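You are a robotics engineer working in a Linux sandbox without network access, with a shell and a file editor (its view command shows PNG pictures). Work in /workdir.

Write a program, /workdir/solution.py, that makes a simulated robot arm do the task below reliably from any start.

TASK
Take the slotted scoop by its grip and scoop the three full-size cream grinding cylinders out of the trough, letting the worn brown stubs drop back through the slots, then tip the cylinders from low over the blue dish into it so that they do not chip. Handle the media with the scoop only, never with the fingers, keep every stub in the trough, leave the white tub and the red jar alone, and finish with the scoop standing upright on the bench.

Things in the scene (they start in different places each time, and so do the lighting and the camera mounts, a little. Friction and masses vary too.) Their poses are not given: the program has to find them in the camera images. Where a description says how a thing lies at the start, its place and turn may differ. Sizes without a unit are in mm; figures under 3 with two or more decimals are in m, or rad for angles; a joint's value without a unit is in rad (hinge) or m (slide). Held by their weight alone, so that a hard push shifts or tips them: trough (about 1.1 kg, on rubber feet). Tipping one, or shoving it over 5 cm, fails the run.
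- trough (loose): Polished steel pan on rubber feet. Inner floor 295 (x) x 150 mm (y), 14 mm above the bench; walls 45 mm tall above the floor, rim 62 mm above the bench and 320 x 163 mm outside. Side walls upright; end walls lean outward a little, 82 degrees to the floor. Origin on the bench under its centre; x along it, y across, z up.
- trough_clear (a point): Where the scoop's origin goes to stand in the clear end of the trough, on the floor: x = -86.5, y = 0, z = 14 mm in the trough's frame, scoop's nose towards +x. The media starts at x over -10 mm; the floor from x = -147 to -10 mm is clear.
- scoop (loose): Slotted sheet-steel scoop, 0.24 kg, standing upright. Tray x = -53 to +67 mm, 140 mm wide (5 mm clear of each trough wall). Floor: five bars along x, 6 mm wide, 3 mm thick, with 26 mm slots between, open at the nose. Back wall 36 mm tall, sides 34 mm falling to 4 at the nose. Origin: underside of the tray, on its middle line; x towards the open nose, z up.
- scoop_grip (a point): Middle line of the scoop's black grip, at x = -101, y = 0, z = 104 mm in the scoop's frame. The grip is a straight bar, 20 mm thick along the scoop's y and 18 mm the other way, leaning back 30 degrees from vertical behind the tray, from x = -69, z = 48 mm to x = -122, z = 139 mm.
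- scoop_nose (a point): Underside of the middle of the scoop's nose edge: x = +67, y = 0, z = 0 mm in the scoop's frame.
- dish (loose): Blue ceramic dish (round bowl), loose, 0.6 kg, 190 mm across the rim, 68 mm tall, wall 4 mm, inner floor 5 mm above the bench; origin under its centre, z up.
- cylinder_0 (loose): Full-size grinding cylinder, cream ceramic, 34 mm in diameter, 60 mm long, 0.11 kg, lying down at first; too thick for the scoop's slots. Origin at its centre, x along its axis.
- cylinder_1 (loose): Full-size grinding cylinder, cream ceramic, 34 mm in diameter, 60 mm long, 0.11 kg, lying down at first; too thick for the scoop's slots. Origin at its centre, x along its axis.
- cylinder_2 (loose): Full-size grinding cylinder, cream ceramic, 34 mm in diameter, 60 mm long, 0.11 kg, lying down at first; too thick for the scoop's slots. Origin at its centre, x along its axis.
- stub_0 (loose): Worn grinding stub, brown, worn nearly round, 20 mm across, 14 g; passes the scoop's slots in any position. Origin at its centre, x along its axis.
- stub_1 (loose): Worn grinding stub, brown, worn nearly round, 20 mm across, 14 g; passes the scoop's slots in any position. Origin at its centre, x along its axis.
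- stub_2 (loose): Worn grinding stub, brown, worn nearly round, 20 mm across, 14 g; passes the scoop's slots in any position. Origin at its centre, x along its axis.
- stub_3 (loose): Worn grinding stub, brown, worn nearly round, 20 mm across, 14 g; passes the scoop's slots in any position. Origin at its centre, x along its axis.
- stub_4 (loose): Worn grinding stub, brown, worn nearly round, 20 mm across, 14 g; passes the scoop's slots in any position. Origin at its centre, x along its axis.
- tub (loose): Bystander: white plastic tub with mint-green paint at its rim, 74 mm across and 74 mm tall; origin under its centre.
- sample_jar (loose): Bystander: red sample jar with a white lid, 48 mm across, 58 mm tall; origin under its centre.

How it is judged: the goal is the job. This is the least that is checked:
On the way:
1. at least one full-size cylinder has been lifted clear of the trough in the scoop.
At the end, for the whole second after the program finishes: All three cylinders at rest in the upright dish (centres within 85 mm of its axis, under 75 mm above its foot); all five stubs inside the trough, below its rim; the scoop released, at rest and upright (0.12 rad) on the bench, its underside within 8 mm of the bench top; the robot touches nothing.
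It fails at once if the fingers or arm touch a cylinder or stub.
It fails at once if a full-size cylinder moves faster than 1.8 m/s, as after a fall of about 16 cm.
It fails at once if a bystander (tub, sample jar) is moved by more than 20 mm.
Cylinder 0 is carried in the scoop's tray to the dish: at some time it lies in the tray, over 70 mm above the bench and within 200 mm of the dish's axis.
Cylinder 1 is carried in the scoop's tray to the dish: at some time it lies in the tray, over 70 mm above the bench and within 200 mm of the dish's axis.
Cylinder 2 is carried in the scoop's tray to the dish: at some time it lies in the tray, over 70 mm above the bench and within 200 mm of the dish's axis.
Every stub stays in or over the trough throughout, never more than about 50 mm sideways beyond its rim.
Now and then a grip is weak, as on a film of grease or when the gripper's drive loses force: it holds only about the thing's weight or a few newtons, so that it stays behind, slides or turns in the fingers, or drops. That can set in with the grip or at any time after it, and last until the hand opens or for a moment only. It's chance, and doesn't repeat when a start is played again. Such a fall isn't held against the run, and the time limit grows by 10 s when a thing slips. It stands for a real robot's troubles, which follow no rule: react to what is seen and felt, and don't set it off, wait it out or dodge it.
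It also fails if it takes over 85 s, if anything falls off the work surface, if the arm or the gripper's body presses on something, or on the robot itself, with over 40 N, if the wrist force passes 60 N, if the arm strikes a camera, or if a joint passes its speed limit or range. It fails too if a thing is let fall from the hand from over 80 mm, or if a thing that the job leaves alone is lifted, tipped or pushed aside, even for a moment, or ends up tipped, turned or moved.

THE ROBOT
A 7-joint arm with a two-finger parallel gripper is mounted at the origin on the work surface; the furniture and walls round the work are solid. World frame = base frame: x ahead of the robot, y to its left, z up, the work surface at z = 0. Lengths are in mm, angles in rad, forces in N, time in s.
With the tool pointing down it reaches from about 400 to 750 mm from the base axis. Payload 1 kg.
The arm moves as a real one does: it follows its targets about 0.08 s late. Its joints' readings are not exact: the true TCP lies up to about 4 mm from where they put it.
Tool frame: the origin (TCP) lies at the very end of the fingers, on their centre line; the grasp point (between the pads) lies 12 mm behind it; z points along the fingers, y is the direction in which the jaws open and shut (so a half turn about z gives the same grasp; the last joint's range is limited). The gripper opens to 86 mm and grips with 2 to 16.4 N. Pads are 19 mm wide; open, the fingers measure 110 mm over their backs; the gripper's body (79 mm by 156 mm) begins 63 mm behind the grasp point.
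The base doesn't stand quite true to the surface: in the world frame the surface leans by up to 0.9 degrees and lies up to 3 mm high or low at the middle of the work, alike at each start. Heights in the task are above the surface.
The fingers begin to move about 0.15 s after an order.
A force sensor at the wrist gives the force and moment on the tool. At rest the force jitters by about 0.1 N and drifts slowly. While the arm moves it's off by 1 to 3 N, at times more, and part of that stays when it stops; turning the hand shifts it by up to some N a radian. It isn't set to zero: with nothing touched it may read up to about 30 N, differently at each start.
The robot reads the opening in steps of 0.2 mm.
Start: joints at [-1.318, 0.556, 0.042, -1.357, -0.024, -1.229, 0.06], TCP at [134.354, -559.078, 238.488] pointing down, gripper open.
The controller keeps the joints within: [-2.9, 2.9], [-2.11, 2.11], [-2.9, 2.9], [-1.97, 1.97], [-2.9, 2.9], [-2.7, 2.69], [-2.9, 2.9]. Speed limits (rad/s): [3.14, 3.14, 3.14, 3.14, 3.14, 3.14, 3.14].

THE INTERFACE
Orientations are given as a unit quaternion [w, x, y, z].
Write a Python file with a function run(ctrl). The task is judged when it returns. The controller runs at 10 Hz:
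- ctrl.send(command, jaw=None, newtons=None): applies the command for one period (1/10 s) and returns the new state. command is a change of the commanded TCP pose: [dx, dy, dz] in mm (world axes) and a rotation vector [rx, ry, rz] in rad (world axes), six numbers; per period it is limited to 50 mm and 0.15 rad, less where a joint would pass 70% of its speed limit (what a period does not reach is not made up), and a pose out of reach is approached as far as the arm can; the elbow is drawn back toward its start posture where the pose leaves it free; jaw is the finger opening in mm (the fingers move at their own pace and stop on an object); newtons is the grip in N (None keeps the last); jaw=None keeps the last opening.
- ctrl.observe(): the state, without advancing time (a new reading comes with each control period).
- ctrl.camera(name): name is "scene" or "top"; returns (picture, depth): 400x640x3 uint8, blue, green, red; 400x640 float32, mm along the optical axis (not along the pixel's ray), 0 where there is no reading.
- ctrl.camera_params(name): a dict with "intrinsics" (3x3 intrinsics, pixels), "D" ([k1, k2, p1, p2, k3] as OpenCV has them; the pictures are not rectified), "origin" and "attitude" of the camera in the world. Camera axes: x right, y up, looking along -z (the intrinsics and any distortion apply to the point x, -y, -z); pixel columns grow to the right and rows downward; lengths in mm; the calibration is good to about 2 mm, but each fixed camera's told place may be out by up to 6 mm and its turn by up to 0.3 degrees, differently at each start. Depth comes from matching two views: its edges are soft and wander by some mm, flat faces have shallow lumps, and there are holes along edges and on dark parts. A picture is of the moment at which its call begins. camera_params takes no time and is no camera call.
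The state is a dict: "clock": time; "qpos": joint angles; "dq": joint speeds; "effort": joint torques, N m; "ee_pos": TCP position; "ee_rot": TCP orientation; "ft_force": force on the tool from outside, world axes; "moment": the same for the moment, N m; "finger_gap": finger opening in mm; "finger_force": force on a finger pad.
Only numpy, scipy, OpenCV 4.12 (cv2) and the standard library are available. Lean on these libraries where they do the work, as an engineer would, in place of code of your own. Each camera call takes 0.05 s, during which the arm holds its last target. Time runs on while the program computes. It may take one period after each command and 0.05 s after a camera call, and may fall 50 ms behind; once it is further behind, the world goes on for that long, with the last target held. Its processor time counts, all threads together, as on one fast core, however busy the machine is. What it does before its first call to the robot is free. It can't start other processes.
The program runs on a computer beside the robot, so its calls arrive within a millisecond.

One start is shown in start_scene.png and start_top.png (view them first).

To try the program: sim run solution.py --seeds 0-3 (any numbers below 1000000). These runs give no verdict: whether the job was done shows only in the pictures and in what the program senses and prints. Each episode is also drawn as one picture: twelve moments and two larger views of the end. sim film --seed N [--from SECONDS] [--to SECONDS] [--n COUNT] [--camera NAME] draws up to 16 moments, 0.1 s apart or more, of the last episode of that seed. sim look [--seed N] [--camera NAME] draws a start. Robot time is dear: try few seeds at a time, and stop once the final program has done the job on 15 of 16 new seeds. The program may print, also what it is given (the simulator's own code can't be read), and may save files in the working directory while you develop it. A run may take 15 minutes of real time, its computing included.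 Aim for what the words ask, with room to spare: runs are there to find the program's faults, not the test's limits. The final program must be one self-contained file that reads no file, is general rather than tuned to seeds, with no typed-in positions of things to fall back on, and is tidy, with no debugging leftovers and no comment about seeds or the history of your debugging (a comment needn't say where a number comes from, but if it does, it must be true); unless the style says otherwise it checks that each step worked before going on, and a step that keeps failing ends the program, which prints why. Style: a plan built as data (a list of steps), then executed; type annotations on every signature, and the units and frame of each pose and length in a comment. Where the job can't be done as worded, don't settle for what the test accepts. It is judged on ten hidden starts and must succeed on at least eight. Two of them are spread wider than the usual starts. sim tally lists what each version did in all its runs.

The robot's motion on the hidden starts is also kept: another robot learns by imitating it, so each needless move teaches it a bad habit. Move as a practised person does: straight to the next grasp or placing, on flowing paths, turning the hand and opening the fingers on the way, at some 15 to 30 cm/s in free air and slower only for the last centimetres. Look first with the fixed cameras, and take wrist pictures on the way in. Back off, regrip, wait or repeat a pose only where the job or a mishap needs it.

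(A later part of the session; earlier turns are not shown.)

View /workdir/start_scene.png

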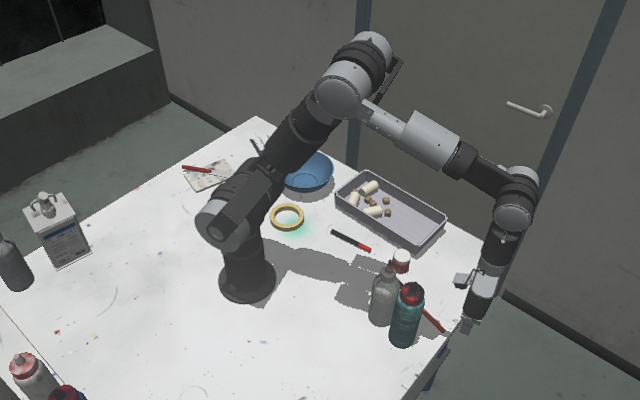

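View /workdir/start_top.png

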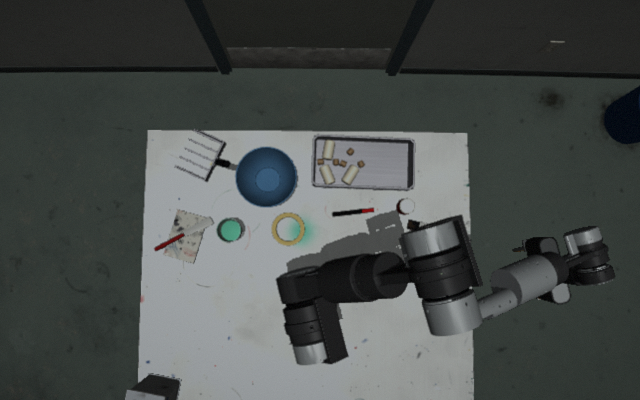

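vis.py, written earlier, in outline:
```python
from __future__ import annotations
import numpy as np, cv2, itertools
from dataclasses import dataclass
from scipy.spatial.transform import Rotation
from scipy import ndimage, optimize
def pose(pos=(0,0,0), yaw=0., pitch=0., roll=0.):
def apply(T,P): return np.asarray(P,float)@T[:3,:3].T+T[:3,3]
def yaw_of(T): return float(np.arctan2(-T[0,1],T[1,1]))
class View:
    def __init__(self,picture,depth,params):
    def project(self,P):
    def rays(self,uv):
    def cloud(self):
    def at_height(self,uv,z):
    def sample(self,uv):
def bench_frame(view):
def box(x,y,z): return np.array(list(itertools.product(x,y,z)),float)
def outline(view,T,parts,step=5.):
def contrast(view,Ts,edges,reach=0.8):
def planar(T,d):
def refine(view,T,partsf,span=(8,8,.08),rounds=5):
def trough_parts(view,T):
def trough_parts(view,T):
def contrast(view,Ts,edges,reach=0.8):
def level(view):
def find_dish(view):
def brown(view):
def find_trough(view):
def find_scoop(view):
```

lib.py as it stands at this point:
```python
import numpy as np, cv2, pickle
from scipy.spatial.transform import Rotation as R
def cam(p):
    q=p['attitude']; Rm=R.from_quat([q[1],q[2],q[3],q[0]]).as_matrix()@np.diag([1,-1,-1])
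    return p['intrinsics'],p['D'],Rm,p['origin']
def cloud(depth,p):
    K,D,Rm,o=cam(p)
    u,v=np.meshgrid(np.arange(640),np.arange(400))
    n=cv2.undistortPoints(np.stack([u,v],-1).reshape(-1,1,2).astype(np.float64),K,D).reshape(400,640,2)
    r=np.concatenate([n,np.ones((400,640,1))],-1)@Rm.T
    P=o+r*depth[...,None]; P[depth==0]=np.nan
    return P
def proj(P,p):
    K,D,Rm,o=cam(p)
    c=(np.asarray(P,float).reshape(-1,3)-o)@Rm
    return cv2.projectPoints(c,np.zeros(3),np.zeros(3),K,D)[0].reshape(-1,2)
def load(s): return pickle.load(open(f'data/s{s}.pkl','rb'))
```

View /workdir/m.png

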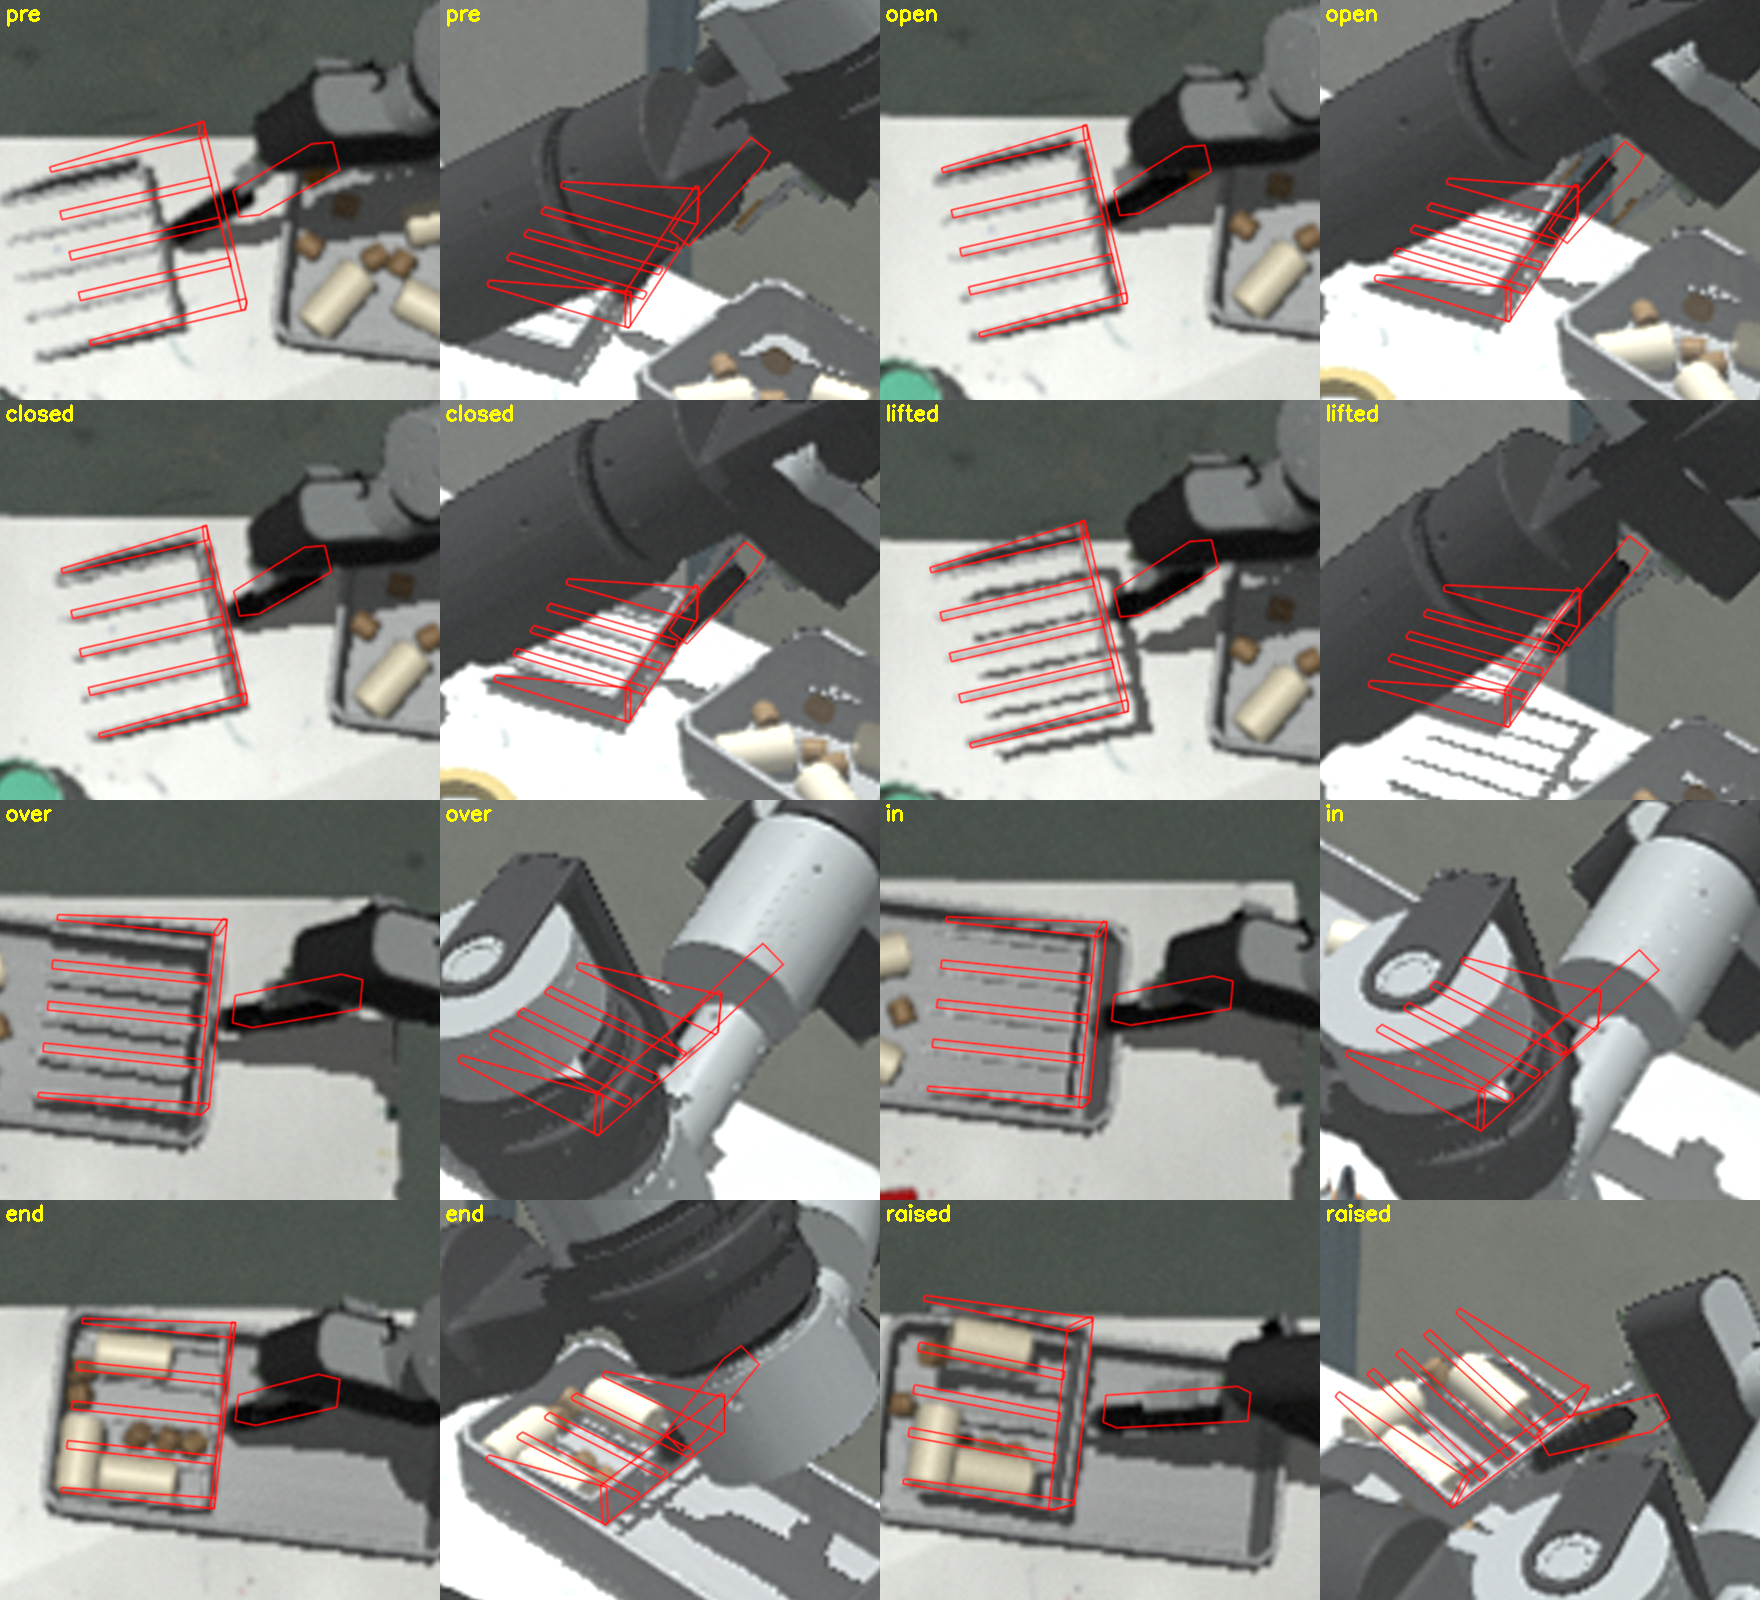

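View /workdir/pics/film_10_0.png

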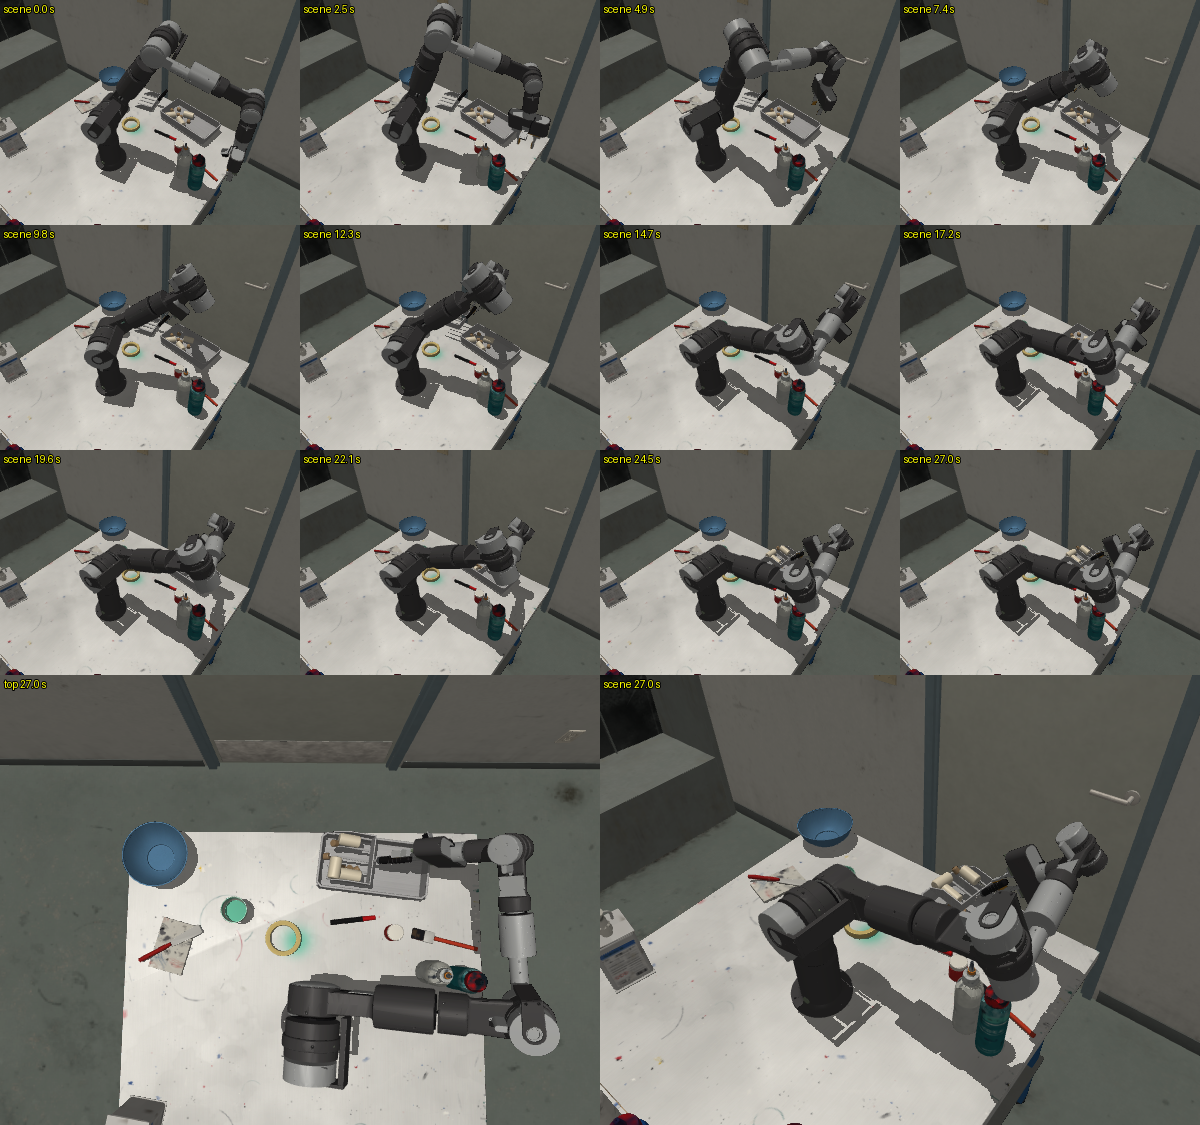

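```bash
cd /workdir; cp data/exp.pkl data/exp2.pkl; cat > kin.py <<'E'
import pickle,numpy as np
from scipy.spatial.transform import Rotation as R
from scipy.optimize import least_squares
import itertools
np.set_printoptions(precision=2,suppress=True,linewidth=200)
log=pickle.load(open('data/exp2.pkl','rb'))[0]
Q=np.array([s['qpos'] for _,_,s in log]); P=np.array([s['ee_pos'] for _,_,s in log]); O=R.from_quat([s['ee_rot'] for _,_,s in log],scalar_first=True)
best=[]
for sg in itertools.product((1,-1),repeat=6):
    sg=(1,)+sg; r=R.identity(len(Q)); Rs=[]
    for j in range(7):
        ax=np.array([0,0,1.]) if j%2==0 else np.array([0,1.,0]); r=r*R.from_rotvec(np.outer(Q[:,j]*sg[j],ax)); Rs.append(r.as_matrix())
    d=r.inv()*O; m=d.mean(); best.append(((d*m.inv()).magnitude().mean(),sg,m.as_rotvec(),Rs))
best.sort(key=lambda a:a[0]); print([b[:3] for b in best[:3]])
Rs=best[0][3]
cols=[np.tile([0,0,1.],(len(Q),1))]; names=['z0']
for j,ks in enumerate([(0,),(0,1,2),(0,),(0,1,2),(0,),(0,1,2),(0,1)]):
    for k in ks: cols.append(Rs[j][:,:,k]); names.append(f'{j+1}{"xyz"[k]}')
A=np.stack(cols,-1).reshape(-1,len(cols)); x=np.linalg.lstsq(A,P.ravel(),rcond=None)[0]
print(dict(zip(names,x.round(1).tolist())),np.std(A@x-P.ravel()))
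E
python3 kin.py
python3 - <<'E'
from vis import *
import lib
prof=[]
for s in range(8):
    d=lib.load(s); v=View(*d['top'][0],d['top_p']); level(v); c=find_dish(v)[1]; P=v.cloud().reshape(-1,3); r=np.linalg.norm(P[:,:2]-c,axis=1)
    prof.append([np.nanmedian(P[(r>=a)&(r<a+6),2]) for a in range(0,96,6)])
print(dict(zip(range(3,99,6),np.mean(prof,0).round().tolist())))
E
```

```text
[(np.float64(2.7132680701687076e-16), (1, 1, 1, -1, 1, -1, 1), array([-0.  , -0.  ,  3.14])), (np.float64(0.2695340602880605), (1, 1, 1, 1, -1, -1, -1), array([-3.  , -0.27, -0.58])), (np.float64(0.2875867682897419), (1, -1, 1, 1, 1, 1, 1), array([-0.05, -1.33,  2.84]))]
{'z0': 282.2, '1x': -0.0, '2x': 0.0, '2y': 94.3, '2z': 453.1, '3x': 0.0, '4x': 0.0, '4y': -72.5, '4z': 351.9, '5x': -0.0, '6x': 0.0, '6y': -45.9, '6z': 309.2, '7x': 0.0, '7y': -0.0} 3.4811544928532346e-13
{3: 6.0, 9: 6.0, 15: 5.0, 21: 5.0, 27: 5.0, 33: 5.0, 39: 6.0, 45: 9.0, 51: 12.0, 57: 16.0, 63: 21.0, 69: 27.0, 75: 35.0, 81: 42.0, 87: 43.0, 93: 26.0}
```

```bash
cd /workdir; python3 - <<'E'
from vis import *
import lib
np.set_printoptions(precision=1,suppress=True)
res={}
for s in range(8):
    d=lib.load(s)
    for mode in ('raw','level','levelcam'):
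      for n in('top','scene'):
        v=View(*d[n][0],d[n+'_p'])
        if mode=='level': level(v)
        if mode=='levelcam':
            c=bench_frame(v); nn=np.array([-c[0],-c[1],1]); Rb=Rotation.align_vectors([nn],[[0,0.0055,1]])[0].as_matrix(); v.rot=Rb.T@v.rot; c=bench_frame(v); v.origin=v.origin-[0,0,c[2]+450*c[0]]
        hsv=cv2.cvtColor(v.bgr,cv2.COLOR_BGR2HSV); m=cv2.inRange(hsv,(15,70,60),(35,255,255)); vv,u=np.nonzero(m)
        P=v.at_height(np.c_[u,vv],15)[:,:2]; P=P[np.linalg.norm(P-[240,80],axis=1)<80]
        f=optimize.least_squares(lambda x:np.linalg.norm(P-x,axis=1)-45,P.mean(0)).x
        res.setdefault((mode,n),[]).append(f)
for mode in ('raw','level','levelcam'):
    a,b=np.array(res[mode,'top']),np.array(res[mode,'scene']); print(mode,a.mean(0),b.mean(0),'top',a.std(0),'scene',b.std(0),'avg',((a+b)/2).std(0))
E
```

```text
raw [240.1  75.3] [235.1  73.2] top [3.3 3.5] scene [3.1 2.8] avg [2.4 2.3]
level [240.1  75.3] [234.9  73. ] top [3.3 3.5] scene [3.8 2.2] avg [2.6 1.5]
levelcam [242.9  77.1] [236.9  72.2] top [2.8 1.6] scene [3.8 3.5] avg [2.5 2. ]
```

```bash
cd /workdir; python3 - <<'E'
from vis import *
S=[(462,111,103.5),(453,72,84.8),(458,94,87.8),(467,61,70.5),(467,92,71.3),(432,341,63.6),(478,356,80.6),(471,90,108.5),(470,380,65),(400,300,55),(400,60,60),(420,200,70)]
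Hh=np.eye(4); Hh[:3,:3]=np.array([[0,-1,0],[-.866,0,-.5],[.5,0,-.866]]).T; Hh[:3,3]=(-101,0,104)
for x,y,a in S:
    out=[]
    for de in (0,10,18):
        for ph in range(0,45):
            T=pose((x,y,0),np.radians(a))@Hh@pose(roll=-np.radians(de))@pose(pitch=-np.radians(ph))@pose((0,0,28-309))
            if np.linalg.norm(T[:3,3]-[0,0,282])>463: break
        out.append((de,ph,T[:3,3].round().tolist()))
    print(x,y,a,out)
E
```

```text
462 111 103.5 [(0, 0, [518.0, -124.0, 347.0]), (10, 0, [508.0, -81.0, 368.0]), (18, 0, [499.0, -44.0, 379.0])]
453 72 84.8 [(0, 0, [431.0, -169.0, 347.0]), (10, 1, [440.0, -125.0, 368.0]), (18, 2, [448.0, -88.0, 379.0])]
458 94 87.8 [(0, 0, [449.0, -147.0, 347.0]), (10, 0, [450.0, -103.0, 368.0]), (18, 0, [452.0, -65.0, 379.0])]
467 61 70.5 [(0, 8, [424.0, -178.0, 345.0]), (10, 8, [438.0, -137.0, 365.0]), (18, 7, [446.0, -100.0, 377.0])]
467 92 71.3 [(0, 10, [436.0, -150.0, 344.0]), (10, 9, [446.0, -108.0, 365.0]), (18, 7, [448.0, -70.0, 377.0])]
432 341 63.6 [(0, 30, [459.0, 79.0, 315.0]), (10, 22, [442.0, 124.0, 349.0]), (18, 14, [423.0, 170.0, 371.0])]
478 356 80.6 [(0, 1, [443.0, 117.0, 347.0]), (10, 0, [446.0, 162.0, 368.0]), (18, 0, [452.0, 199.0, 379.0])]
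471 90 108.5 [(0, 0, [548.0, -139.0, 347.0]), (10, 0, [534.0, -97.0, 368.0]), (18, 0, [522.0, -61.0, 379.0])]
470 380 65 [(0, 16, [440.0, 133.0, 338.0]), (10, 7, [418.0, 188.0, 366.0]), (18, 0, [403.0, 236.0, 379.0])]
400 300 55 [(0, 44, [444.0, 23.0, 279.0]), (10, 44, [462.0, 49.0, 294.0]), (18, 37, [454.0, 82.0, 324.0])]
400 60 60 [(0, 31, [415.0, -204.0, 313.0]), (10, 30, [430.0, -170.0, 333.0]), (18, 28, [438.0, -138.0, 347.0])]
420 200 70 [(0, 26, [458.0, -56.0, 323.0]), (10, 23, [458.0, -16.0, 347.0]), (18, 20, [457.0, 21.0, 362.0])]
```

```bash
cd /workdir; cat > solution.py <<'E'
"""Scoop the full-size grinding cylinders out of the trough and tip them into the dish."""
from __future__ import annotations

import itertools
from collections import Counter, deque
from dataclasses import dataclass
from typing import Any, Callable, Sequence

import cv2
import numpy as np
from scipy import ndimage, optimize
from scipy.spatial.transform import Rotation, Slerp

Array = np.ndarray
Pose = np.ndarray
Part = tuple[Array, float]


def pose(pos: Sequence[float] = (0, 0, 0), yaw: float = 0.0, pitch: float = 0.0) -> Pose:
    T = np.eye(4)
    T[:3, :3] = Rotation.from_euler("ZY", [yaw, pitch]).as_matrix()
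    T[:3, 3] = pos
    return T


def rigid(rot: Rotation, pos: Array) -> Pose:
    T = np.eye(4)
    T[:3, :3], T[:3, 3] = rot.as_matrix(), pos
    return T


inv = np.linalg.inv


def apply(T: Pose, points: Any) -> Array:
    return np.asarray(points, float) @ T[:3, :3].T + T[:3, 3]


def yaw_of(T: Pose) -> float:
    return float(np.arctan2(-T[0, 1], T[1, 1]))


def twist(a: Pose, b: Pose) -> Array:
    return np.r_[b[:3, 3] - a[:3, 3], Rotation.from_matrix(b[:3, :3] @ a[:3, :3].T).as_rotvec()]


def box(x: Sequence[float], y: Sequence[float], z: Sequence[float]) -> Array:
    return np.array(list(itertools.product(x, y, z)), float)


NOSE = pose((67, 0, 0))
GRIP_TOP = np.array([-122.0, 0.0, 139.0])
GRIP_FOOT = np.array([-69.0, 0.0, 48.0])
GRIP_DOWN = np.array([0.5, 0.0, -np.sqrt(0.75)])
GRIP_FRONT = np.array([np.sqrt(0.75), 0.0, 0.5])
FLOOR_Z, RIM_Z, END_X = 14.0, 62.0, 147.5

SCOOP_PARTS: list[Part] = [
    (np.array([end + 9 * np.cos(a) * GRIP_FRONT + [0, 10 * np.sin(a), 0]
               for end in (GRIP_TOP, GRIP_FOOT) for a in np.arange(8) * np.pi / 4]), 2.0),
    (box((-53, -50), (-70, 70), (0, 36)), 1.0),
    *[(np.array([[x, s * y, z] for x, z in ((-53, 0), (-53, 34), (67, 4), (67, 0))
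                 for y in (67, 70)], float), 1.0) for s in (-1, 1)],
    *[(box((-50, 67), (y - 3, y + 3), (0, 3)), 1.0) for y in (-32, 0, 32)],
]
RIM_PARTS: list[Part] = [
    *[(box((-140, 140), (s * 75.7, s * 80.9), (60,)), -1.0) for s in (-1, 1)],
    *[(box((s * 154.4, s * 159.6), (-64, 64), (60,)), -1.0) for s in (-1, 1)],
]


class Failed(Exception):
    pass


class Camera:
    def __init__(self, ctrl: Any, name: str) -> None:
        params = ctrl.camera_params(name)
        self.ctrl, self.name = ctrl, name
        self.K = np.asarray(params["intrinsics"], float)
        self.maps = cv2.initUndistortRectifyMap(self.K, np.asarray(params["D"], float), None,
                                                self.K, (640, 400), cv2.CV_32FC1)
        told = rigid(Rotation.from_quat(params["attitude"], scalar_first=True), params["origin"])
        self.pose = told @ np.diag([1.0, -1.0, -1.0, 1.0])
        self.look()

    def look(self) -> None:
        picture, depth = self.ctrl.camera(self.name)
        self.bgr = cv2.remap(picture, *self.maps, cv2.INTER_CUBIC)
        self.depth = cv2.remap(depth, *self.maps, cv2.INTER_NEAREST)
        grey = cv2.cvtColor(self.bgr, cv2.COLOR_BGR2GRAY).astype(np.float32)
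        self.grey = cv2.GaussianBlur(grey, (0, 0), 0.6)

    def project(self, points: Array) -> Array:
        c = (points - self.pose[:3, 3]) @ (self.pose[:3, :3] @ self.K.T)
        return c[..., :2] / c[..., 2:]

    def rays(self, pixels: Any) -> Array:
        M = self.pose[:3, :3] @ inv(self.K)
        return np.asarray(pixels, float) @ M[:, :2].T + M[:, 2]

    def at_height(self, pixels: Any, z: float) -> Array:
        rays = self.rays(pixels)
        return self.pose[:3, 3] + rays * (z - self.pose[2, 3]) / rays[..., 2:]

    def cloud(self, stride: int = 1) -> Array:
        depth = self.depth[::stride, ::stride]
        v, u = np.indices(depth.shape) * stride
        depth = np.where(depth > 0, depth, np.nan)
        return self.pose[:3, 3] + self.rays(np.stack([u, v], -1)) * depth[..., None]

    def sample(self, pixels: Array) -> Array:
        return cv2.remap(self.grey, pixels.astype(np.float32), None, cv2.INTER_LINEAR,
                         borderMode=cv2.BORDER_REPLICATE)


def bench_plane(cam: Camera) -> Pose:
    P = cam.cloud(4).reshape(-1, 3)
    P = P[(np.abs(P[:, 2]) < 20) & (np.hypot(P[:, 0], P[:, 1]) < 750)]
    for _ in range(5):
        A = np.c_[P[:, 0] - 450, P[:, 1], np.ones(len(P))]
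        c = np.linalg.lstsq(A, P[:, 2], rcond=None)[0]
        miss = P[:, 2] - A @ c
        P = P[np.abs(miss) < max(2 * miss.std(), 4)]
    return c


def bench_pose(c: Array) -> Pose:
    return rigid(Rotation.from_rotvec([c[1], -c[0], 0]), np.array([450, 0, c[2]])) @ pose((-450, 0, 0))


def outline(cam: Camera, T: Pose, parts: list[Part]) -> tuple[Array, Array, Array]:
    points, normals, weights = [], [], []
    for corners, weight in parts:
        uv = cam.project(apply(T, corners))
        hull = cv2.convexHull(uv.astype(np.float32), returnPoints=False).ravel()
        for a, b in zip(hull, np.roll(hull, -1)):
            edge = uv[b] - uv[a]
            length = float(np.hypot(*edge))
            if length >= 1:
                n = max(1, round(length / 2))
                along = (np.arange(n)[:, None] + 0.5) / n
                points.append(corners[a] + along * (corners[b] - corners[a]))
                normals += [(edge[1] / length, -edge[0] / length)] * n
                weights += [weight * length / n] * n
    return np.vstack(points), np.array(normals), np.array(weights)


def contrast(cam: Camera, poses: Array, edges: tuple[Array, Array, Array], reach: float) -> Array:
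    points, normals, weights = edges
    uv = cam.project(points @ poses[:, :3, :3].transpose(0, 2, 1) + poses[:, None, :3, 3])
    outer, inner = cam.sample(uv + reach * normals), cam.sample(uv - reach * normals)
    return np.tanh(4 * (outer - inner) / (outer + inner + 20)) @ weights / np.abs(weights).sum()


GRID = box(*[np.linspace(-1, 1, 5)] * 3)


def refine(cam: Camera, T: Pose, parts: list[Part], shift: float, turn: float) -> tuple[Pose, float]:
    for shrink in 0.5 ** np.arange(5):
        poses = np.tile(T, (len(GRID), 1, 1))
        turns = Rotation.from_rotvec(np.outer(GRID[:, 2] * turn * shrink, [0, 0, 1]))
        poses[:, :3, :3] = turns.as_matrix() @ T[:3, :3]
        poses[:, :2, 3] += GRID[:, :2] * shift * shrink
        scores = contrast(cam, poses, outline(cam, T, parts), max(0.8, shift * shrink / 6))
        T = poses[scores.argmax()]
    return T, float(scores.max())


def trough_parts(cam: Camera, trough: Pose) -> list[Part]:
    eye = apply(inv(trough), cam.pose[:3, 3])
    parts = list(RIM_PARTS)
    for s in (-1, 1):
        if s * eye[1] < -100:
            parts.append((box((-135, 135), (s * 75,), (14, 58)), 0.5))
        if s * eye[0] < 100:
            parts.append((np.array([[s * x, y, z] for x, z in ((147.5, 14), (153.8, 58))
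                                    for y in (-62, 62)]), 0.5))
    return parts


def brown_mask(cam: Camera) -> Array:
    b, g, r = cv2.split(cam.bgr.astype(np.float32))
    return (r - b > 0.3 * r + 4) & (r > 1.12 * g) & (g > 1.05 * b)


def find_trough(cam: Camera, cloud: Array) -> Pose:
    cell = 8.0
    P = cloud[(cloud[..., 2] > 28) & (cloud[..., 2] < 75) & (np.hypot(cloud[..., 0], cloud[..., 1]) < 790)]
    raised = np.zeros((200, 200), np.float32)
    ij = (P[:, :2] / cell + 100).astype(int)
    raised[ij[:, 1], ij[:, 0]] = 1
    found = []
    for yaw in range(0, 180, 4):
        ring = np.zeros((51, 51), np.float32)
        corners = cv2.boxPoints(((25, 25), (310 / cell, 152 / cell), yaw))
        cv2.polylines(ring, [corners.round().astype(np.int32)], True, 1)
        _, share, _, at = cv2.minMaxLoc(cv2.filter2D(raised, -1, ring / ring.sum()))
        found.append((share, at, yaw))
    _, at, yaw = max(found)
    trough = pose([*((np.array(at) - 99.5) * cell), 0], np.radians(yaw))
    trough, score = refine(cam, trough, trough_parts(cam, trough), 12, 0.06)
    stubs = apply(inv(trough), cam.at_height(np.argwhere(brown_mask(cam))[:, ::-1], 30))
    stubs = stubs[(np.abs(stubs[:, 0]) < 150) & (np.abs(stubs[:, 1]) < 75)]
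    if score < 0.18 or not len(stubs):
        raise Failed("the trough with its media is not in sight")
    return trough if stubs[:, 0].mean() > 0 else trough @ pose(yaw=np.pi)


def find_dish(cam: Camera) -> Array:
    hsv = cv2.cvtColor(cv2.GaussianBlur(cam.bgr, (0, 0), 0.7), cv2.COLOR_BGR2HSV)
    blue = cv2.inRange(hsv, (95, 80, 20), (120, 255, 255))
    best, support = None, 60
    for contour in cv2.findContours(blue, cv2.RETR_EXTERNAL, cv2.CHAIN_APPROX_NONE)[0]:
        if len(contour) > support:
            rim = cam.at_height(contour[:, 0], 67)[:, :2]
            fit = optimize.least_squares(lambda c: np.linalg.norm(rim - c, axis=1) - 92,
                                         rim.mean(0), loss="cauchy", f_scale=3)
            on_rim = np.sum(np.abs(fit.fun) < 5)
            if on_rim > support:
                best, support = np.r_[fit.x, 0], on_rim
    if best is None:
        raise Failed("the dish is not in sight")
    return best


def find_scoop(cam: Camera, cloud: Array) -> Pose:
    height = cloud[..., 2]
    black = (cam.grey < 0.25 * np.median(cam.grey[np.abs(height) < 8])).astype(np.uint8)
    labels, _ = ndimage.label(cv2.morphologyEx(black, cv2.MORPH_OPEN, np.ones((3, 3))))
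    middle = (GRIP_TOP + GRIP_FOOT) / 2
    guesses = []
    for label, window in enumerate(ndimage.find_objects(labels), 1):
        blob = labels[window] == label
        z = height[window][blob]
        z = z[np.isfinite(z)]
        if 25 < blob.sum() < 500 and (not len(z) or 25 < np.median(z) < 150):
            v, u = np.argwhere(blob).mean(0) + (window[0].start, window[1].start)
            for yaw in np.arange(0, 2 * np.pi, 0.17):
                T = pose(cam.at_height((u, v), middle[2]), yaw) @ pose(-middle)
                guesses.append((contrast(cam, T[None], outline(cam, T, SCOOP_PARTS), 2.0)[0], T))
    guesses.sort(key=lambda guess: -guess[0])
    fits = [refine(cam, T, SCOOP_PARTS, 10, 0.12) for _, T in guesses[:4]]
    scoop, score = max(fits, key=lambda fit: fit[1], default=(None, 0.0))
    if score < 0.2:
        raise Failed("no upright scoop is in sight")
    return scoop


SHOULDER = np.array([0.0, 0.0, 282.0])
WRIST = np.array([0.0, 0.0, -309.0])
NEAR_REACH, FAR_REACH = 464.0, 790.0
SMOOTHING = np.array([1, 2, 3, 2, 1]) / 9


def reach(tcp: Pose) -> float:
    return float(np.linalg.norm(apply(tcp, WRIST) - SHOULDER))


def within_reach(tcp: Pose) -> Pose:
    wrist = apply(tcp, WRIST) - SHOULDER
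    radius = np.hypot(*wrist[:2])
    lack = np.sqrt(max((NEAR_REACH - 2) ** 2 - wrist[2] ** 2, 0)) - radius
    return pose([*(wrist[:2] / radius * max(lack, 0)), 0]) @ tcp


@dataclass(frozen=True)
class Leg:
    to: Pose
    speed: float
    turn_rate: float = 0.9


class Arm:
    def __init__(self, ctrl: Any, bench: Pose) -> None:
        self.ctrl, self.bench = ctrl, bench
        self.state = ctrl.observe()
        self.target = self.tcp
        self.goals = deque([self.target] * len(SMOOTHING), len(SMOOTHING))
        self.trim = np.zeros(6)
        self.jaw, self.newtons = None, 16.4

    @property
    def tcp(self) -> Pose:
        rot = Rotation.from_quat(self.state["ee_rot"], scalar_first=True)
        return inv(self.bench) @ rigid(rot, self.state["ee_pos"])

    @property
    def wrench(self) -> Array:
        return np.array([self.state["ft_force"], self.state["moment"]])

    def tick(self, goal: Pose) -> None:
        self.goals.append(goal)
        goals = np.array(self.goals)
        target = rigid(Rotation.from_matrix(goals[:, :3, :3]).mean(SMOOTHING), SMOOTHING @ goals[:, :3, 3])
        step = twist(self.target, target)
        command = (step + self.trim).reshape(2, 3) @ self.bench[:3, :3].T
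        self.state = self.ctrl.send(command.ravel(), self.jaw, self.newtons)
        self.target = target
        gain = 0.25 if np.linalg.norm(step[:3]) < 9 else 0.08
        self.trim = gain * (twist(self.tcp, target) - 0.66 * step)

    def move(self, frame: Pose, legs: Sequence[Leg], until: Callable[[], bool] | None = None,
             settle: bool = False) -> bool:
        poses = np.array([self.goals[-1] @ frame] + [leg.to for leg in legs])
        times = [0.0]
        for start, leg in zip(poses, legs):
            shift, turn = np.linalg.norm(twist(start, leg.to).reshape(2, 3), axis=1)
            times.append(times[-1] + max(shift / leg.speed, turn / leg.turn_rate, 0.01))
        ticks = np.linspace(0, times[-1], max(1, round(times[-1] * 10)) + 1)[1:]
        if settle:
            ticks = np.r_[ticks, [times[-1]] * (len(SMOOTHING) - 1)]
        turns = Slerp(times, Rotation.from_matrix(poses[:, :3, :3]))
        for t in ticks:
            position = np.array([np.interp(t, times, axis) for axis in poses[:, :3, 3].T])
            self.tick(within_reach(rigid(turns(t), position) @ inv(frame)))
            if until is not None and until():
                self.halt()
                return True
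        return False

    def halt(self) -> None:
        self.goals.extend([self.tcp] * len(SMOOTHING))
        self.trim[:] = 0

    def wait(self, ticks: int, until: Callable[[], bool] | None = None) -> bool:
        for _ in range(ticks):
            self.tick(self.goals[-1])
            if until is not None and until():
                return True
        return False


def grip_pose(lean: float) -> Pose:
    side = np.array([0.0, -1.0, 0.0])
    axes = Rotation.from_matrix(np.c_[side, np.cross(GRIP_DOWN, side), GRIP_DOWN])
    return rigid(axes, GRIP_TOP + 38 * GRIP_DOWN) @ pose(pitch=-lean) @ pose((0, 0, 28))


def least_lean(scoop: Pose) -> float:
    for lean in np.radians(np.arange(46)):
        if reach(scoop @ grip_pose(lean)) >= NEAR_REACH:
            return lean
    raise Failed("the scoop's grip is out of reach")


class Job:
    def __init__(self, ctrl: Any) -> None:
        self.top, self.side = Camera(ctrl, "top"), Camera(ctrl, "scene")
        planes = [bench_plane(cam) for cam in (self.top, self.side)]
        for cam, plane in zip((self.top, self.side), planes):
            cam.pose = inv(bench_pose(plane)) @ cam.pose
        self.arm = Arm(ctrl, bench_pose(np.mean(planes, axis=0) * (1, 1, 0)))

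    def survey(self) -> None:
        trough = find_trough(self.top, self.top.cloud(2))
        second, score = refine(self.side, trough, trough_parts(self.side, trough), 16, 0.03)
        half = (second[:3, 3] - trough[:3, 3]) / 2 if score > 0.2 else np.zeros(3)
        self.top.pose, self.side.pose = pose(half) @ self.top.pose, pose(-half) @ self.side.pose
        self.trough = pose(half) @ trough
        self.dish = find_dish(self.top)
        self.home = self.scoop = find_scoop(self.top, self.top.cloud())

    def nose_at(self, x: float, z: float, pitch: float, y: float = 0.0) -> Pose:
        return self.trough @ pose((x, y, z), pitch=pitch)

    def grasp(self) -> None:
        arm = self.arm
        self.grip = grip_pose(least_lean(self.scoop))
        self.nose = inv(self.grip) @ NOSE
        tcp = self.scoop @ self.grip
        above = tcp @ pose((0, 0, -110))
        start = arm.target
        legs = []
        turns = Slerp([0, 1], Rotation.from_matrix([start[:3, :3], above[:3, :3]]))
        ends = np.array([[np.hypot(*T[:2, 3]), np.arctan2(T[1, 3], T[0, 3]), T[2, 3]] for T in (start, above)])
        for t in np.linspace(0, 1, 7)[1:]:
            r, a, z = ends[0] + t * (ends[1] - ends[0])
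            legs.append(Leg(rigid(turns(t), np.array([r * np.cos(a), r * np.sin(a), z])), 290))
        arm.jaw = 46
        arm.move(np.eye(4), legs)
        arm.move(np.eye(4), [Leg(tcp @ pose((0, 0, -30)), 150), Leg(tcp, 90)], settle=True)
        arm.jaw = 0
        arm.wait(10, lambda: arm.state["finger_force"] > 10)
        arm.wait(1)

    def enter(self) -> None:
        arm = self.arm
        nose = self.scoop @ NOSE
        over = self.nose_at(-20, 88, 0.15)
        arm.move(self.nose, [Leg(pose((0, 0, 20)) @ nose, 100), Leg(pose((0, 0, 92)) @ nose, 200), Leg(over, 260),
                             Leg(self.nose_at(-20, 72, 0.15), 70)])
        arm.move(self.nose, [Leg(self.nose_at(-20, 63, 0.15), 45)])
        rest = arm.wrench
        touch = lambda: (arm.wrench - rest)[1] @ self.trough[:3, 1] < -0.25
        touched = arm.move(self.nose, [Leg(self.nose_at(-18, 50, 0.15), 45), Leg(self.nose_at(-16, 22, 0.15), 60),
                                       Leg(self.nose_at(-16, 2, 0.15), 20)], touch)
        z = (inv(self.trough) @ arm.tcp @ self.nose)[2, 3]
        print("touch", touched, z)
        if z > 24:
            raise Failed("the scoop landed on something")
        self.trough = pose((0, 0, z - FLOOR_Z)) @ self.trough

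    def sweep(self) -> None:
        arm = self.arm
        rest = arm.wrench
        blocked = lambda: (arm.wrench - rest)[0] @ self.trough[:3, 0] < -6
        hit = arm.move(self.nose, [Leg(self.nose_at(125, FLOOR_Z, 0.06), 90), Leg(self.nose_at(END_X + 14, FLOOR_Z, 0.05), 30)], blocked)
        self.end = (inv(self.trough) @ arm.tcp @ self.nose)[0, 3]
        print("end", hit, self.end)

    def lift(self) -> None:
        arm = self.arm
        x = self.end - 2
        arm.move(self.nose, [Leg(self.nose_at(x, FLOOR_Z + 2, 0.0), 40, 0.4), Leg(self.nose_at(x + 4, FLOOR_Z + 40, -0.3), 70, 0.5),
                             Leg(self.nose_at(x, 122, -0.3), 130)], settle=True)
        self.top.look()
        self.side.look()

    def tip(self) -> None:
        arm = self.arm
        yaw = yaw_of(self.trough)
        for turn in np.radians(np.arange(0, 60, 2)):
            dish = pose(self.dish, yaw + turn)
            path = [Leg(dish @ pose((-25, 0, 118), pitch=-0.28), 220, 0.5), Leg(dish @ pose((-10, 0, 84), pitch=0.0), 100, 0.6),
                    Leg(dish @ pose((-5, 0, 66), pitch=0.3), 60, 0.4), Leg(dish @ pose((-12, 0, 56), pitch=0.85), 60, 0.6)]
            if all(reach(leg.to @ inv(self.nose)) >= NEAR_REACH for leg in path):
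                break
        print("turn", turn)
        arm.move(self.nose, path)
        arm.wait(3)
        arm.move(self.nose, [Leg(dish @ pose((-25, 0, 95), pitch=0.8), 120)])

    def park(self) -> None:
        arm = self.arm
        nose = self.home @ NOSE
        arm.move(self.nose, [Leg(pose((0, 0, 92)) @ nose, 250, 1.0), Leg(pose((0, 0, 15)) @ nose, 150)])
        self.top.look()
        self.side.look()
        arm.move(self.nose, [Leg(pose((0, 0, 9)) @ nose, 30)])
        rest = arm.wrench
        touch = lambda: (arm.wrench - rest)[0, 2] > 2.5
        print("park", arm.move(self.nose, [Leg(pose((0, 0, -8)) @ nose, 25)], touch), (arm.tcp @ self.nose)[2, 3])
        arm.jaw = 46
        arm.wait(8, lambda: arm.state["finger_gap"] > 40)
        arm.move(np.eye(4), [Leg(arm.target @ pose((0, 0, -95)), 200)], settle=True)
        self.top.look()
        self.side.look()


def run(ctrl: Any) -> None:
    job = Job(ctrl)
    try:
        for step in (job.survey, job.grasp, job.enter, job.sweep, job.lift, job.tip, job.park):
            step()
    except Failed as why:
        print("stopped:", why)
E
cat > harness.py <<'E'

# ---- development harness ----
import pickle as _pickle, sys as _sys, time as _time, traceback as _tb
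_run = run
class _Rec:
    def __init__(s, c): s.c=c; s.log=[]; s.pics=[]; s.job=None; s.params={}
    def _tag(s):
        f=_sys._getframe(2); names=[]
        while f:
            o=f.f_locals.get('self')
            if isinstance(o,Job): names.append(f.f_code.co_name); s.job=o
            f=f.f_back
        return '/'.join(names[::-1])
    def _info(s):
        j=s.job
        return {} if j is None else {k:np.array(v) for k,v in vars(j).items() if isinstance(v,(np.ndarray,float))}
    def send(s,cmd,jaw=None,newtons=None):
        st=s.c.send(cmd,jaw,newtons); s.log.append((s._tag(),np.array(cmd),dict(st),s._info())); return st
    def observe(s): return s.c.observe()
    def camera_params(s,n): s.params[n]=s.c.camera_params(n); return s.params[n]
    def camera(s,n):
        st=dict(s.c.observe()); r=s.c.camera(n); s.pics.append((s._tag(),n,st,r,s._info())); return r
def run(ctrl):
    r=_Rec(ctrl)
    try: _run(r)
    except Exception: print(_tb.format_exc())
    j=r.job; o=r.params['top']['origin']; key='%d_%d_%d'%tuple(o*10)
    for n in('top','scene'): r.pics.append(('final',n,dict(ctrl.observe()),ctrl.camera(n),r._info()))
    _pickle.dump(dict(log=r.log,pics=r.pics,params=r.params,bench=j.arm.bench,cams={'top':j.top.pose,'scene':j.side.pose}),open(f'data/run_{key}.pkl','wb'))
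    f=np.array([l[2]['finger_gap'] for l in r.log]); ff=np.array([l[2]['finger_force'] for l in r.log]); q=np.array([l[2]['qpos'] for l in r.log])
    if (ff>1).any(): print('rec',key,'gap %.1f..%.1f'%(f[ff>1].min(),f[ff>1].max()),'q4 %.2f..%.2f q7 %.2f..%.2f q3 %.2f..%.2f'%(q[:,3].min(),q[:,3].max(),q[:,6].min(),q[:,6].max(),q[:,2].min(),q[:,2].max()))
    else: print('rec',key)
E
cat > go.sh <<'E'
#!/bin/bash
cd /workdir; cat solution.py ${2:-/dev/null} harness.py > dev.py; sim run dev.py --seeds $1 | tee out.txt
python3 - <<'P'
import re,os
seed=None
for l in open('/workdir/out.txt'):
    m=re.match(r'seed (\d+):',l)
    if m: seed=m.group(1)
    m=re.search(r'rec (\S+)',l)
    if m:
        d=f'/workdir/data/r{seed}.pkl'; k=0
        if os.path.exists(d):
            while os.path.exists(f'/workdir/data/r{seed}_{k}.pkl'): k+=1
            os.rename(d,f'/workdir/data/r{seed}_{k}.pkl')
        os.rename(f'/workdir/data/run_{m.group(1)}.pkl',d)
P
E
chmod +x go.sh
cat > show.py <<'E'
import pickle,sys
from solution import *
np.set_printoptions(precision=2,suppress=True,linewidth=220)
def load(s): return pickle.load(open(f'data/r{s}.pkl','rb'))
def tcp(d,s): return inv(d['bench'])@rigid(Rotation.from_quat(s['ee_rot'],scalar_first=True),s['ee_pos'])
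class Fake:
    def __init__(s,d,r): s.d=d; s.r=r
    def camera_params(s,n): return s.d['params'][n]
    def camera(s,n): return s.r
def cam_of(d,p):
    c=Camera(Fake(d,p[3]),p[1]); c.pose=d['cams'][p[1]]; return c
def draw(view,T,parts,im,k,col=(0,0,255)):
    for V,w in parts:
        uv=(view.project(apply(T,V))+.5)*k-.5
        cv2.polylines(im,[cv2.convexHull((uv*16).astype(np.int32))],True,col,1,cv2.LINE_AA,4)
def table(s,t0=0,t1=99):
    d=load(s)
    for tag,cmd,st,i in d['log']:
        if t0<=st['clock']<=t1 and 'nose' in i:
            T=i['trough']; N=inv(T)@tcp(d,st)@i['nose']; e=Rotation.from_matrix(N[:3,:3]).as_euler('ZYX')
            print(f"{st['clock']:.2f} {tag[-12:]:12}",N[:3,3].round(1),e,'F',(st['ft_force']@T[:3,:3]).round(1),'M',st['moment']@T[:3,:3],round(st['finger_gap'],1),round(st['finger_force'],1))
def sheet(seeds,out='m.png',skip=2,overlay=False,cols=8,only=None):
    tiles=[]
    for s in seeds:
        d=load(s)
        for p in d['pics'][skip:]:
            if only and not any(o in p[0] for o in only): continue
            c=cam_of(d,p); i=p[4]; k=3
            S=tcp(d,p[2])@inv(i['grip']) if 'grip' in i else i['trough']
            im=cv2.resize(c.bgr,None,fx=k,fy=k,interpolation=cv2.INTER_CUBIC)
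            if overlay: draw(c,S,SCOOP_PARTS,im,k)
            if p[0]=='final':
                if p[1]=='scene': continue
                u=c.project(np.array([450,20,0.]))*k; im=cv2.getRectSubPix(im,(1080,390),tuple(map(float,u))); im=cv2.resize(im,(720,260)); im=np.pad(im,((0,40),(0,0),(0,0))); cv2.putText(im,f'{s} final',(5,290),0,.6,(0,255,255),2); tiles+=[im[:,:360],im[:,360:]]; continue
            u=c.project(apply(S,[10,0,20]))*k; im=cv2.getRectSubPix(im,(360,300),tuple(map(float,u)))
            cv2.putText(im,f"{s} {p[0][-14:]} {p[2]['clock']:.1f}",(5,20),0,.6,(0,255,255),2); tiles.append(im)
    while len(tiles)%cols: tiles.append(tiles[0]*0)
    cv2.imwrite(out,np.vstack([np.hstack(tiles[i:i+cols]) for i in range(0,len(tiles),cols)]))
E
./go.sh 3-5
```

```text
seed 3: ran (23.31 s, 0.61 s of it while the program computed)
  peaks (forces smoothed over 0.04 s; joint_speed as a share of its limit): {'wrist_N': 7.51, 'joint_speed': 0.51}
  printed:
    touch True 11.780277140236478
    end False 154.13487942468225
    turn 0.0
    park True 0.9834108391475525
    rec 2220_202_14142 gap 17.9..19.8 q4 -1.93..-0.72 q7 -0.70..0.83 q3 -0.04..0.41
seed 4: ran (23.92 s, 0.62 s of it while the program computed)
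  peaks (forces smoothed over 0.04 s; joint_speed as a share of its limit): {'wrist_N': 9.22, 'joint_speed': 0.49}
  printed:
    touch True 12.08294234080698
    end True 142.585655139977
    turn 0.06981317007977318
    park True 1.1555096334135584
    rec 2226_261_13869 gap 17.9..19.4 q4 -1.93..-0.72 q7 -0.76..0.86 q3 -0.02..0.39
seed 5: ran (24.76 s, 0.66 s of it while the program computed)
  peaks (forces smoothed over 0.04 s; joint_speed as a share of its limit): {'wrist_N': 9.3, 'joint_speed': 0.69}
  printed:
    touch True 11.713358257477552
    end True 146.2365926507393
    turn 0.0
    park True 1.3187044376120411
    rec 1971_265_14170 gap 17.9..20.0 q4 -1.92..-0.25 q7 -0.71..0.52 q3 0.04..0.84
seed 3 drawn, picture: /workdir/pics/film_13_3.png
seed 4 drawn, picture: /workdir/pics/film_13_4.png
seed 5 drawn, picture: /workdir/pics/film_13_5.png
3 run
```

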